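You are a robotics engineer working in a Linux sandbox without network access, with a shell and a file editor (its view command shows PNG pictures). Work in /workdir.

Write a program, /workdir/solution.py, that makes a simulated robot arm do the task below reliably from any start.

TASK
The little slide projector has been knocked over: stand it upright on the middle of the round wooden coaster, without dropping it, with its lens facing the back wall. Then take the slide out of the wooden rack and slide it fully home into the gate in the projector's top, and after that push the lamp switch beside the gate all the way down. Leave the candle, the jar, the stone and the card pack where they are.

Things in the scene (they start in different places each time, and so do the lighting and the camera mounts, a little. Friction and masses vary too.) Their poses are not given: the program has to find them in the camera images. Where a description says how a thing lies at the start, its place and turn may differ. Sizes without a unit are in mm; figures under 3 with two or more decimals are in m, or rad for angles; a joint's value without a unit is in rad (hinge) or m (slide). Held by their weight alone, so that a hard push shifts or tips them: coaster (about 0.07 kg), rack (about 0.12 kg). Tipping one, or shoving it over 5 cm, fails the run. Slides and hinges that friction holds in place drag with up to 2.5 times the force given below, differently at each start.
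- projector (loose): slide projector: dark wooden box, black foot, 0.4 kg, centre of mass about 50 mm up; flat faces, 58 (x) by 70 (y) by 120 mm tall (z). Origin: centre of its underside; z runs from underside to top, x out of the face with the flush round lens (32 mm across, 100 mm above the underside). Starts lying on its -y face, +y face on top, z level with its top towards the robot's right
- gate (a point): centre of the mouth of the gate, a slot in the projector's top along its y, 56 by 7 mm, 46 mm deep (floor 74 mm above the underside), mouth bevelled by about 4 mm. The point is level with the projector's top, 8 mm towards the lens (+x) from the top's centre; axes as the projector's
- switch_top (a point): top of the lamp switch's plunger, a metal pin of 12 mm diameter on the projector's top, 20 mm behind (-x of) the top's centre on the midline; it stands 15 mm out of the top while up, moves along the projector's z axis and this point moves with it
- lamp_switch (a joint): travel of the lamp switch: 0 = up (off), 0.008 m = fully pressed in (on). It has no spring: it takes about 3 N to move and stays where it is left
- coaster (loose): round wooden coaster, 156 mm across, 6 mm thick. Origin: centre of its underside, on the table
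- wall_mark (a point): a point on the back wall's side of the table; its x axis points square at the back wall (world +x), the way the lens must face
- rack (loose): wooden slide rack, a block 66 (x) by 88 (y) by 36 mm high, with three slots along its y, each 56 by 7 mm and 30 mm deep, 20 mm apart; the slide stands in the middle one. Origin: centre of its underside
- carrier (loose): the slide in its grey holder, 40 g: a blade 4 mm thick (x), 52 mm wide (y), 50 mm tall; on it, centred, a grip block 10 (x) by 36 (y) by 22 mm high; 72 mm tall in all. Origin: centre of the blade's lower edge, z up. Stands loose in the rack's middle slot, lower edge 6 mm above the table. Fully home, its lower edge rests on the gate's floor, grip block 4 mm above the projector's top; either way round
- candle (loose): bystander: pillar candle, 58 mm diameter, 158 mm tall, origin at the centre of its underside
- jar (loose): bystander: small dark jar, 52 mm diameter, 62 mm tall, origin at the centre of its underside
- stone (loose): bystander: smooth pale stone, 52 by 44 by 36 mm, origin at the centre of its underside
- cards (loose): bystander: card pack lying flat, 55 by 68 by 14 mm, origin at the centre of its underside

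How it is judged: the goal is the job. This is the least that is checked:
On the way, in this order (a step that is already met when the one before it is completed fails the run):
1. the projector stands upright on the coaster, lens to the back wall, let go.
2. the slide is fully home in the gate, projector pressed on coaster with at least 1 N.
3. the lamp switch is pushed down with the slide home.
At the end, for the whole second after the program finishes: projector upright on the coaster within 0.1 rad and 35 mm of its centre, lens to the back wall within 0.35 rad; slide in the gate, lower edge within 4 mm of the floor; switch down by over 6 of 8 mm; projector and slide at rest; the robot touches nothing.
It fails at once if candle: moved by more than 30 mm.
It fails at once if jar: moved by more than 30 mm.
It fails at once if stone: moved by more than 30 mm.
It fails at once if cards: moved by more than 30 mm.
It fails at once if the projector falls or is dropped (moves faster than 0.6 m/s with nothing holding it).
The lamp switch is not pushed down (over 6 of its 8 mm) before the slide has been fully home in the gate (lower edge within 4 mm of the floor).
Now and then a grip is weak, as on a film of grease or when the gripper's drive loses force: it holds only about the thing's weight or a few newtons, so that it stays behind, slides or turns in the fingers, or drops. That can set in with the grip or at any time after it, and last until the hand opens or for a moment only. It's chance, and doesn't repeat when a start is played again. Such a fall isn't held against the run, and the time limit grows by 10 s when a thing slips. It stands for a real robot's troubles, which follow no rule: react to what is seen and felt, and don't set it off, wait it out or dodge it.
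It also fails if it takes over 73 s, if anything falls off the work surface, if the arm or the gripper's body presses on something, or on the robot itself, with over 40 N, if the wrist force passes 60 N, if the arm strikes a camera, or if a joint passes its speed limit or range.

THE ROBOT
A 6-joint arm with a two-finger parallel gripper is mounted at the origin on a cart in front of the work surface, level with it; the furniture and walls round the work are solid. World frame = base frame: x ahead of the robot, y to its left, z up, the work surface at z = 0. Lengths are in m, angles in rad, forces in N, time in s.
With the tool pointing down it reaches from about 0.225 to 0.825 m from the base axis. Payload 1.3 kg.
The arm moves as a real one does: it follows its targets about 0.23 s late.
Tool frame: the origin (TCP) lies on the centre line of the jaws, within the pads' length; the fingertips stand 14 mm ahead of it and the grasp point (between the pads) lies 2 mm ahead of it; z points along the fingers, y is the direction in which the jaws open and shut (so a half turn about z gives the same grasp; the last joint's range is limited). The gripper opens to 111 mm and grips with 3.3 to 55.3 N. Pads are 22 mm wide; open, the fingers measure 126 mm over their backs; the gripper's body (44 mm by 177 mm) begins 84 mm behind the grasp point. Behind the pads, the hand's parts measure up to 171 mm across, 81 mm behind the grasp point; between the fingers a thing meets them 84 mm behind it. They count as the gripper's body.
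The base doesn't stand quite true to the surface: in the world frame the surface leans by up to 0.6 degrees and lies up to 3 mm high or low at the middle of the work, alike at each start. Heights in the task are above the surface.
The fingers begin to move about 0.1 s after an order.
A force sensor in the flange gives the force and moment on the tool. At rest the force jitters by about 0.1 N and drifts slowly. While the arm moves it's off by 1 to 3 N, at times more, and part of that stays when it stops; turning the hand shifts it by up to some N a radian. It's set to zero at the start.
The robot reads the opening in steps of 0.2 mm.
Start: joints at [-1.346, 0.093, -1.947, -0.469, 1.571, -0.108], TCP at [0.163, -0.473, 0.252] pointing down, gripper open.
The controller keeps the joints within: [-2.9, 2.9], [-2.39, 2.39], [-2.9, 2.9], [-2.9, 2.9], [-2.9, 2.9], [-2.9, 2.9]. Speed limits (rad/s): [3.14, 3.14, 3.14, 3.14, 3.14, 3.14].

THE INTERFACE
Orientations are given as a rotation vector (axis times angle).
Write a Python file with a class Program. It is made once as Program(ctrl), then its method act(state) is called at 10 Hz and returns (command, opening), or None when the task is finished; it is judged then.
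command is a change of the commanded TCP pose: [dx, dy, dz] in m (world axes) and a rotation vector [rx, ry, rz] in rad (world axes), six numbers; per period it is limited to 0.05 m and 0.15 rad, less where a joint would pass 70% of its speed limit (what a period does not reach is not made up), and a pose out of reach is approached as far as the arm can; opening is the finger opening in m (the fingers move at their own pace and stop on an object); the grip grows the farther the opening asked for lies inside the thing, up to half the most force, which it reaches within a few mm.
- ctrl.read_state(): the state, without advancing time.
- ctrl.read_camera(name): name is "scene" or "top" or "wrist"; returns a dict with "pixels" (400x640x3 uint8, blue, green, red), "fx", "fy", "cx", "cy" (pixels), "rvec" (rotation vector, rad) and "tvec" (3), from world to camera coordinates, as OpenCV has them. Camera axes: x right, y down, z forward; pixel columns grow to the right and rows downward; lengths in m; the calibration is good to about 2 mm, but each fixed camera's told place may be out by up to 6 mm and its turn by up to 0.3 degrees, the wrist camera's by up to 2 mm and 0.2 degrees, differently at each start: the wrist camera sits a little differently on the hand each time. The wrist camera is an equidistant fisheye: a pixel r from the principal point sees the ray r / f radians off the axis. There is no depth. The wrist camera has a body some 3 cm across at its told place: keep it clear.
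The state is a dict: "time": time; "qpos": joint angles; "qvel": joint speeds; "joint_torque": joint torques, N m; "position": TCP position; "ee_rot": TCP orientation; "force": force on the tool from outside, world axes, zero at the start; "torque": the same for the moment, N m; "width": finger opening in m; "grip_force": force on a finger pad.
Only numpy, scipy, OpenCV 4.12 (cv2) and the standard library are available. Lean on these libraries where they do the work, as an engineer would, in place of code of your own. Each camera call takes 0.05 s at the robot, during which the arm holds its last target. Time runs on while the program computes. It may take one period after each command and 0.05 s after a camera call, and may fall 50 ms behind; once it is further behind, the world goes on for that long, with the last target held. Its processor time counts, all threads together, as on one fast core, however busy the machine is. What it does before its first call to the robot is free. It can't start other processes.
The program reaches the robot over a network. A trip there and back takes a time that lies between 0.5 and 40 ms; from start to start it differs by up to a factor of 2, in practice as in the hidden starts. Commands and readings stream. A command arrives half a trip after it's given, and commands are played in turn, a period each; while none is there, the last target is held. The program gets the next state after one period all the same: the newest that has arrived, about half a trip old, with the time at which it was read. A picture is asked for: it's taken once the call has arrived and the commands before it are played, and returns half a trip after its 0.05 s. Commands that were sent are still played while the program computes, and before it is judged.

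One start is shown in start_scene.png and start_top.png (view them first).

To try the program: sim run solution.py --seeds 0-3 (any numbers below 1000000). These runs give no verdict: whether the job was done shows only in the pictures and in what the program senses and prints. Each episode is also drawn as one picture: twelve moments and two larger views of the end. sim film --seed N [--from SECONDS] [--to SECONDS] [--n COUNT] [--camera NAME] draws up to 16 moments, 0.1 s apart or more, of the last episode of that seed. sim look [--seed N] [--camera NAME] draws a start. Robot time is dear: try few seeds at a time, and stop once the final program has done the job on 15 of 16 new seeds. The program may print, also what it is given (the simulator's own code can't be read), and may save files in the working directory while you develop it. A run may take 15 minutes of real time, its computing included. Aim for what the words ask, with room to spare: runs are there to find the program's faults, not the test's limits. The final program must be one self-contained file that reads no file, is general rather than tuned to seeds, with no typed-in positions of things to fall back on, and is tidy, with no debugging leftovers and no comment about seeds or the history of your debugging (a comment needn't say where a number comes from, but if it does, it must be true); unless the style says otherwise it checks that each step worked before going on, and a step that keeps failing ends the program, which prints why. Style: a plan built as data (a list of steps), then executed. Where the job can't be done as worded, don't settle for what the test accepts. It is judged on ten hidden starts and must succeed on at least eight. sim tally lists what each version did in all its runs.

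View /workdir/start_scene.png

View /workdir/start_top.png

```bash
cd /workdir; ls -la; sim --help; sim run --help; sim look --help; sim film --help; python3 -V; nproc
```

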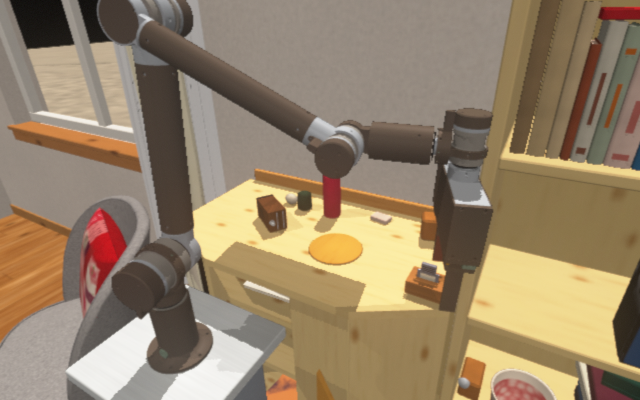

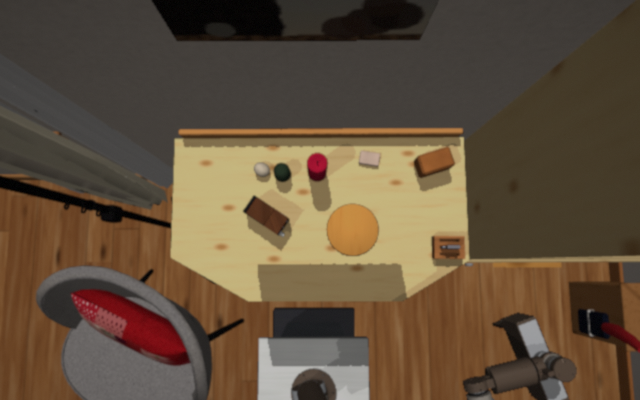

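```text
total 588
drwxr-xr-x  3 agent agent   4096 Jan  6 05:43 .
drwxr-xr-x 23 root  root    4096 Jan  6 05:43 ..
drwxr-xr-x  2 agent agent   4096 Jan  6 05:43 pics
-rw-r--r--  1 agent agent 318941 Jan  1  1970 start_scene.png
-rw-r--r--  1 agent agent 269008 Jan  1  1970 start_top.png
usage: sim [-h] {run,look,film,tally} ...

positional arguments:
  {run,look,film,tally}

options:
  -h, --help            show this help message and exit
usage: sim run [-h] [--seeds SEEDS] [--film] program

positional arguments:
  program

options:
  -h, --help     show this help message and exit
  --seeds SEEDS
  --film
usage: sim look [-h] [--seed SEED] [--camera CAMERA]

options:
  -h, --help       show this help message and exit
  --seed SEED
  --camera CAMERA
usage: sim film [-h] [--seed SEED] [--from START] [--to STOP] [--n N]
                [--camera CAMERA]

options:
  -h, --help       show this help message and exit
  --seed SEED
  --from START
  --to STOP
  --n N
  --camera CAMERA
Python 3.13.15
4
```

```bash
cd /workdir; for s in 0 1 2 3 4 5 6 7; do sim look --seed $s --camera top; done; sim look --seed 0 --camera wrist; sim look --seed 1 --camera scene; ls pics; sim tally; python3 -c "import cv2,scipy,numpy;print(cv2.__version__,scipy.__version__,numpy.__version__)"
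```

```text
picture: /workdir/pics/look_1.png
picture: /workdir/pics/look_2.png
picture: /workdir/pics/look_3.png
picture: /workdir/pics/look_4.png
picture: /workdir/pics/look_5.png
picture: /workdir/pics/look_6.png
picture: /workdir/pics/look_7.png
picture: /workdir/pics/look_8.png
picture: /workdir/pics/look_9.png
picture: /workdir/pics/look_10.png
look_1.png
look_10.png
look_2.png
look_3.png
look_4.png
look_5.png
look_6.png
look_7.png
look_8.png
look_9.png
no runs yet
4.12.0 1.16.1 2.3.5
```

```bash
cd /workdir; python3 -c "
import cv2,numpy as np
ims=[cv2.imread(f'pics/look_{i}.png') for i in range(1,9)]
print(ims[0].shape)
c=[cv2.resize(i[100:320,150:500],None,fx=2,fy=2,interpolation=cv2.INTER_CUBIC) for i in ims]
cv2.imwrite('m.png',np.vstack([np.hstack(c[i:i+2]) for i in range(0,8,2)]))"
```

View /workdir/m.png

View /workdir/pics/look_9.png

View /workdir/pics/look_10.png

```text
(400, 640, 3)
```

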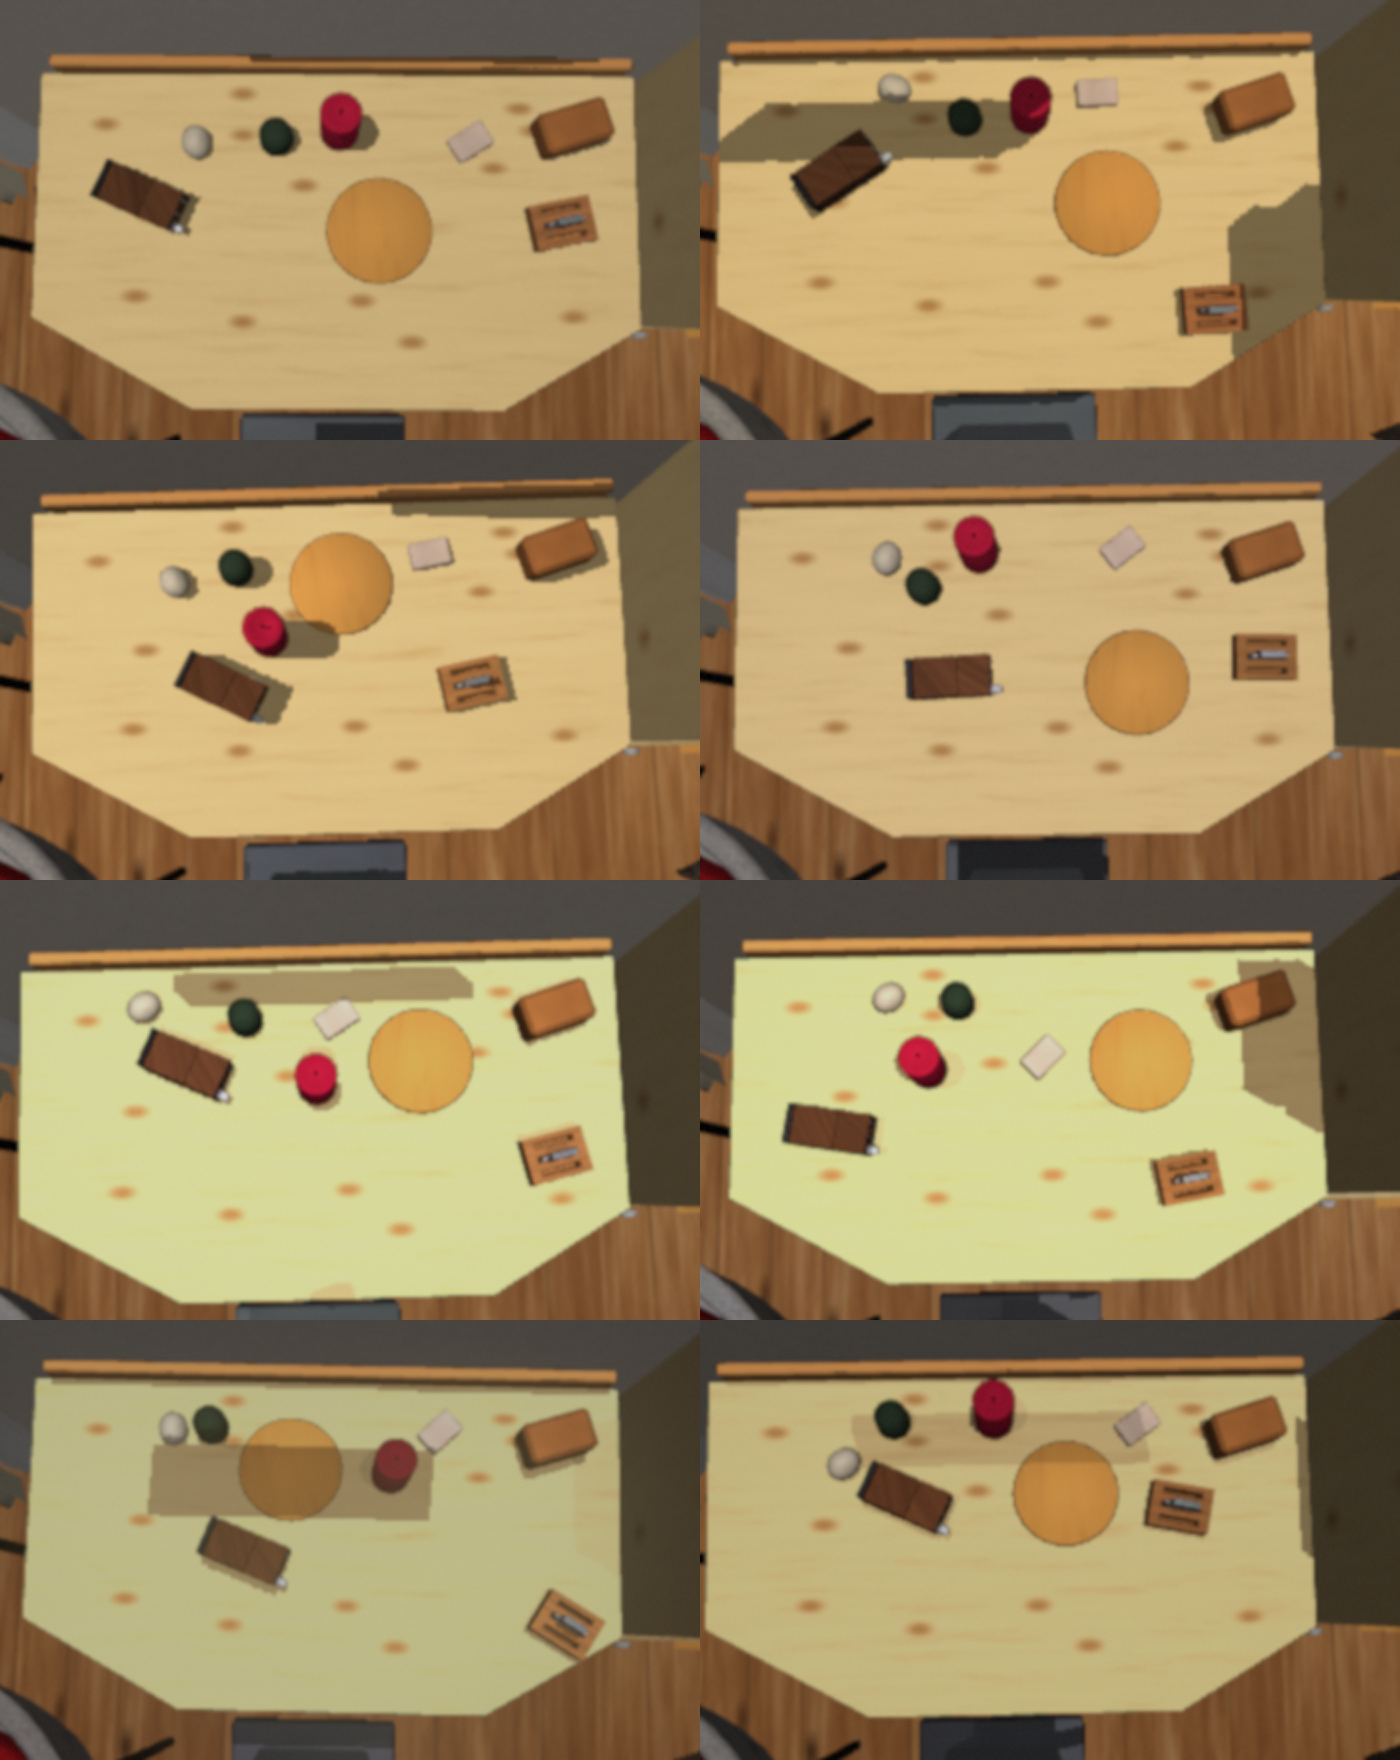

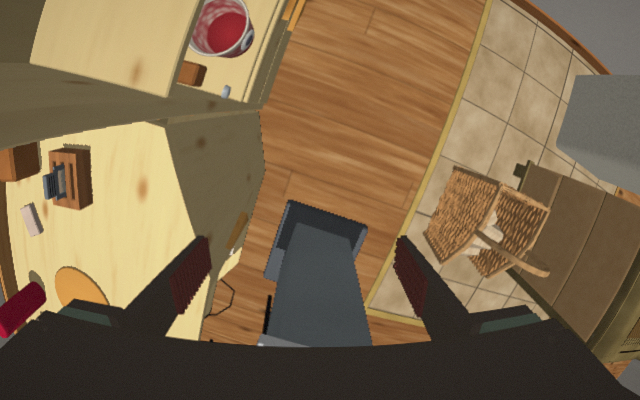

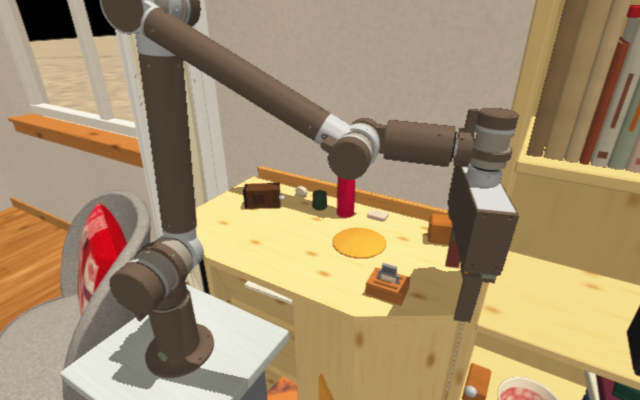

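```bash
cd /workdir; mkdir -p dev data; cat > dev/probe.py <<'E'
import numpy as np, pickle, cv2
from scipy.spatial.transform import Rotation as Rot
class Program:
    def __init__(s,ctrl):
        s.c=ctrl; s.log=[]; s.ims=[]; s.g=s.run(); s.w=0.11
    def snap(s,names=('scene','top','wrist')):
        for n in names:
            s.ims.append((n,s.c.read_camera(n),s.c.read_state()))
    def move(s,p,R,T):
        n=int(T*10); dp=np.array(p)-s.p; dr=(R*s.R.inv()).as_rotvec()
        u=np.linspace(0,1,n+1); u=u*u*(3-2*u)
        for d in np.diff(u): yield np.r_[dp*d,dr*d],s.w
        s.p=np.array(p); s.R=R
        for i in range(7): yield np.zeros(6),s.w
    def run(s):
        st=s.st; s.p=np.array(st['position']); s.R=Rot.from_rotvec(st['ee_rot']); R0=s.R
        print(st); print(R0.as_matrix())
        s.snap()
        for n,c,_ in s.ims: print(n,{k:v for k,v in c.items() if k!='pixels'})
        yield from s.move([0.3,-0.25,0.3],Rot.from_euler('z',0.5)*R0,2); s.snap()
        Rd=Rot.from_matrix([[0,-1,0],[-1,0,0],[0,0,-1]])
        if (Rd*R0.inv()).magnitude()>1.57: Rd=Rot.from_euler('z',np.pi)*Rd
        print(Rd.as_matrix())
        yield from s.move([0.45,-0.2,0.25],Rd,2); s.snap()
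        yield from s.move([0.55,-0.28,0.13],Rd,2); s.snap()
        yield from s.move([0.5,0.0,0.25],Rd,2); s.snap()
        yield from s.move([0.55,0.25,0.18],Rd,2); s.snap()
        yield from s.move([0.5,0.2,0.25],Rot.from_euler('x',0.7)*Rd,2); s.snap()
        s.w=0.0
        yield from s.move([0.5,0.0,0.25],Rot.from_euler('x',-0.7)*Rd,3); s.snap()
        s.w=0.03
        yield from s.move([0.45,0.0,0.3],Rot.from_euler('zy',[0.5,-0.5])*Rd,3); s.snap()
        pickle.dump((s.log,s.ims),open('/workdir/data/probe.pkl','wb'))
    def act(s,st):
        s.st=st
        r=next(s.g,None); s.log.append((st,r)); return r
E
sim run dev/probe.py --seeds 0
```

```text
seed 0: ran (26.8 s)
  peaks (forces smoothed over 0.04 s; joint_speed as a share of its limit): {'wrist_N': 1.34, 'joint_speed': 0.27}
  printed:
    {'time': 0.0, 'qpos': array([-1.34686209,  0.09282114, -1.95406428, -0.4595212 ,  1.57342813,
           -0.10762644]), 'qvel': array([ 0.00086814, -0.00139077, -0.00267659, -0.00137962, -0.00322378,
            0.00026573]), 'joint_torque': array([ 1.93001355e-02, -1.65081959e+01,  7.95286661e+00, -1.58824207e+00,
           -2.23924982e-03,  5.02635414e-03]), 'position': array([ 0.16227837, -0.46821031,  0.24783525]), 'ee_rot': array([-2.54694887,  1.81686256,  0.01662364]), 'force': array([0., 0., 0.]), 'torque': array([-4.18735953e-05, -5.89174864e-04,  3.56398003e-04]), 'grip_force': 0.0, 'width': 0.111081}
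    [[ 0.32548947 -0.94554501 -0.00111292]
     [-0.94540707 -0.32546169  0.01673786]
     [-0.01618861 -0.00439583 -0.99985929]]
    scene {'fx': 379.7125500316778, 'fy': 379.7125500316778, 'cx': 324.90498503506046, 'cy': 200.3165163441178, 'rvec': array([ 1.81463713, -1.08616624,  0.62786166]), 'tvec': array([-0.29014757,  0.29196122,  0.77930302])}
    top {'fx': 484.909869001969, 'fy': 484.909869001969, 'cx': 313.2011223051896, 'cy': 195.85779424570993, 'rvec': array([ 2.1650614 , -2.15831426,  0.14090748]), 'tvec': array([-0.00711343,  0.56800364,  1.36727013])}
    wrist {'fx': 309.70691628693146, 'fy': 309.70691628693146, 'cx': 316.49444678374095, 'cy': 200.21423617567118, 'rvec': array([-0.50672941,  3.02139057,  0.45086542]), 'tvec': array([-0.00813558,  0.4352354 ,  0.54835792])}
    [[ 0. -1.  0.]
     [-1.  0. -0.]
     [ 0.  0. -1.]]
seed 0 drawn, picture: /workdir/pics/film_1_0.png
1 run
```

```bash
cd /workdir; cat > dev/a1.py <<'E'
import pickle,numpy as np,cv2
from scipy.spatial.transform import Rotation as Rot
from scipy.optimize import least_squares
np.set_printoptions(precision=4,suppress=True,linewidth=150)
log,ims=pickle.load(open('data/probe.pkl','rb'))
for n,c,st in ims:
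    R=Rot.from_rotvec(c['rvec']).as_matrix(); C=-R.T@c['tvec']
    if n=='wrist':
        T=Rot.from_rotvec(st['ee_rot']).as_matrix()
        print(n,T.T@(C-st['position']),(T.T@R.T).ravel(),st['position'],st['qpos'],st['force'],st['width'])
    elif st['time']<1: print(n,C)
for nm in('wrist','scene'):
    w=[c['pixels'] for n,c,s in ims if n==nm]
    cv2.imwrite(f'm_{nm}.png',np.vstack([np.hstack(w[i:i+2]) for i in range(1,9,2)]))
# product of exponentials fit
Q=np.array([s['qpos'] for s,_ in log]);P=np.array([s['position'] for s,_ in log]);Rs=Rot.from_rotvec([s['ee_rot'] for s,_ in log])
def fk(x,Q):
    n=len(Q);R=Rot.identity(n);p=np.zeros((n,3))
    for i in range(6):
        a=x[6*i:6*i+3];a=a/np.linalg.norm(a);o=x[6*i+3:6*i+6]
        r=Rot.from_rotvec(Q[:,i:i+1]*a);p=p+R.apply(o-r.apply(o));R=R*r
    return p+R.apply(x[36:39]),R*Rot.from_rotvec(x[39:42])
def res(x):
    p,R=fk(x,Q[::3]);return np.r_[(p-P[::3]).ravel(),.3*(R*Rs[::3].inv()).as_rotvec().ravel(),1e-5*x[:39],[1e-2*(np.linalg.norm(x[6*i:6*i+3])-1) for i in range(6)]]
rng=np.random.default_rng(0)
for t in range(6):
    x=rng.normal(size=42)*.4;x[:6]=[0,0,1,0,0,0]
    r=least_squares(res,x,max_nfev=100);print(r.cost)
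    if r.cost<1e-4: print(r.x.reshape(-1,6),Rot.from_rotvec(r.x[39:]).as_matrix());break
E
python3 dev/a1.py
```

View /workdir/m_wrist.png

View /workdir/m_scene.png

```text
scene [-0.3374 -0.5352  0.6136]
top [0.3966 0.0051 1.4265]
wrist [ 0.0782  0.0098 -0.1512] [ 0.0003 -0.9612 -0.2758  1.      0.0001  0.0007 -0.0006 -0.2758  0.9612] [ 0.1623 -0.4682  0.2478] [-1.3469  0.0928 -1.9541 -0.4595  1.5734 -0.1076] [-0.3697 -0.0708 -0.2835] 0.111081
wrist [ 0.0781  0.0098 -0.1512] [ 0.0003 -0.9612 -0.2759  1.      0.0002  0.0006 -0.0005 -0.2759  0.9612] [ 0.3011 -0.2544  0.3045] [-0.8383 -0.2266 -2.073  -0.2752  1.571  -0.1002] [-3.8725 -0.3693 -0.6717] 0.109983
wrist [ 0.0782  0.0098 -0.1512] [ 0.0003 -0.9612 -0.2759  1.      0.0001  0.0007 -0.0006 -0.2759  0.9612] [ 0.4511 -0.2043  0.2547] [-0.527   0.0785 -1.9583 -0.4704  1.5547  1.0425] [ 2.3523 -0.9668 -0.203 ] 0.109983
wrist [ 0.0782  0.0099 -0.1512] [ 0.0003 -0.9612 -0.2758  1.      0.0001  0.0007 -0.0006 -0.2758  0.9612] [ 0.5507 -0.2851  0.1347] [-0.5589  0.5162 -1.7628 -0.7131  1.5546  1.0119] [ 1.8854 -0.7069 -0.2116] 0.109983
wrist [ 0.0782  0.0098 -0.1512] [ 0.0003 -0.9612 -0.2758  1.      0.0001  0.0008 -0.0007 -0.2758  0.9612] [ 0.501  -0.0046  0.2546] [-0.1097  0.0945 -1.9369 -0.4579  1.5542  1.4605] [ 2.2935 -1.003  -0.6074] 0.109983
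wrist [ 0.0782  0.0098 -0.1514] [ 0.0006 -0.9619 -0.2733  1.      0.0006 -0.0001  0.0003 -0.2733  0.9619] [0.5519 0.2437 0.1847] [ 0.3315  0.4107 -1.7459 -0.5764  1.557   1.9047] [ 2.4585 -0.596  -0.4735] 0.109983
wrist [ 0.0781  0.0098 -0.1512] [ 0.0004 -0.9612 -0.2758  1.      0.0002  0.0007 -0.0006 -0.2758  0.9612] [0.5011 0.1957 0.2546] [ 0.0187  0.1703 -2.0165 -0.6256  2.2544  1.59  ] [ 2.5205 -2.3268  4.351 ] 0.109983
wrist [ 0.0782  0.0098 -0.1512] [ 0.0003 -0.9612 -0.2759  1.      0.0001  0.0007 -0.0006 -0.2759  0.9612] [ 0.5011 -0.0043  0.2546] [ 0.1563  0.1757 -1.9414 -0.4061  0.8663  1.779 ] [ 2.3494 -2.6867 -4.5527] 0.000549
wrist [ 0.0782  0.0098 -0.1512] [ 0.0003 -0.9612 -0.2758  1.      0.0001  0.0007 -0.0006 -0.2758  0.9612] [ 0.4511 -0.0044  0.3047] [-0.1568 -0.1603 -2.3619 -1.1317  1.6299  0.9321] [-0.6625  0.4291 -0.4233] 0.030012
4.916878433041779e-10
[[ 0.     -0.      1.      0.      0.     -0.    ]
 [-0.      1.      0.      0.     -0.      0.206 ]
 [ 0.     -1.     -0.      0.     -0.      0.6166]
 [ 0.      1.      0.      0.     -0.      0.954 ]
 [-0.     -0.      1.     -0.      0.0537  0.    ]
 [-0.     -1.     -0.     -0.     -0.      1.1121]
 [-0.     -0.1562  1.1121  1.2092 -1.2092  1.2092]] [[-0. -1. -0.]
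 [-0.  0. -1.]
 [ 1. -0. -0.]]
```

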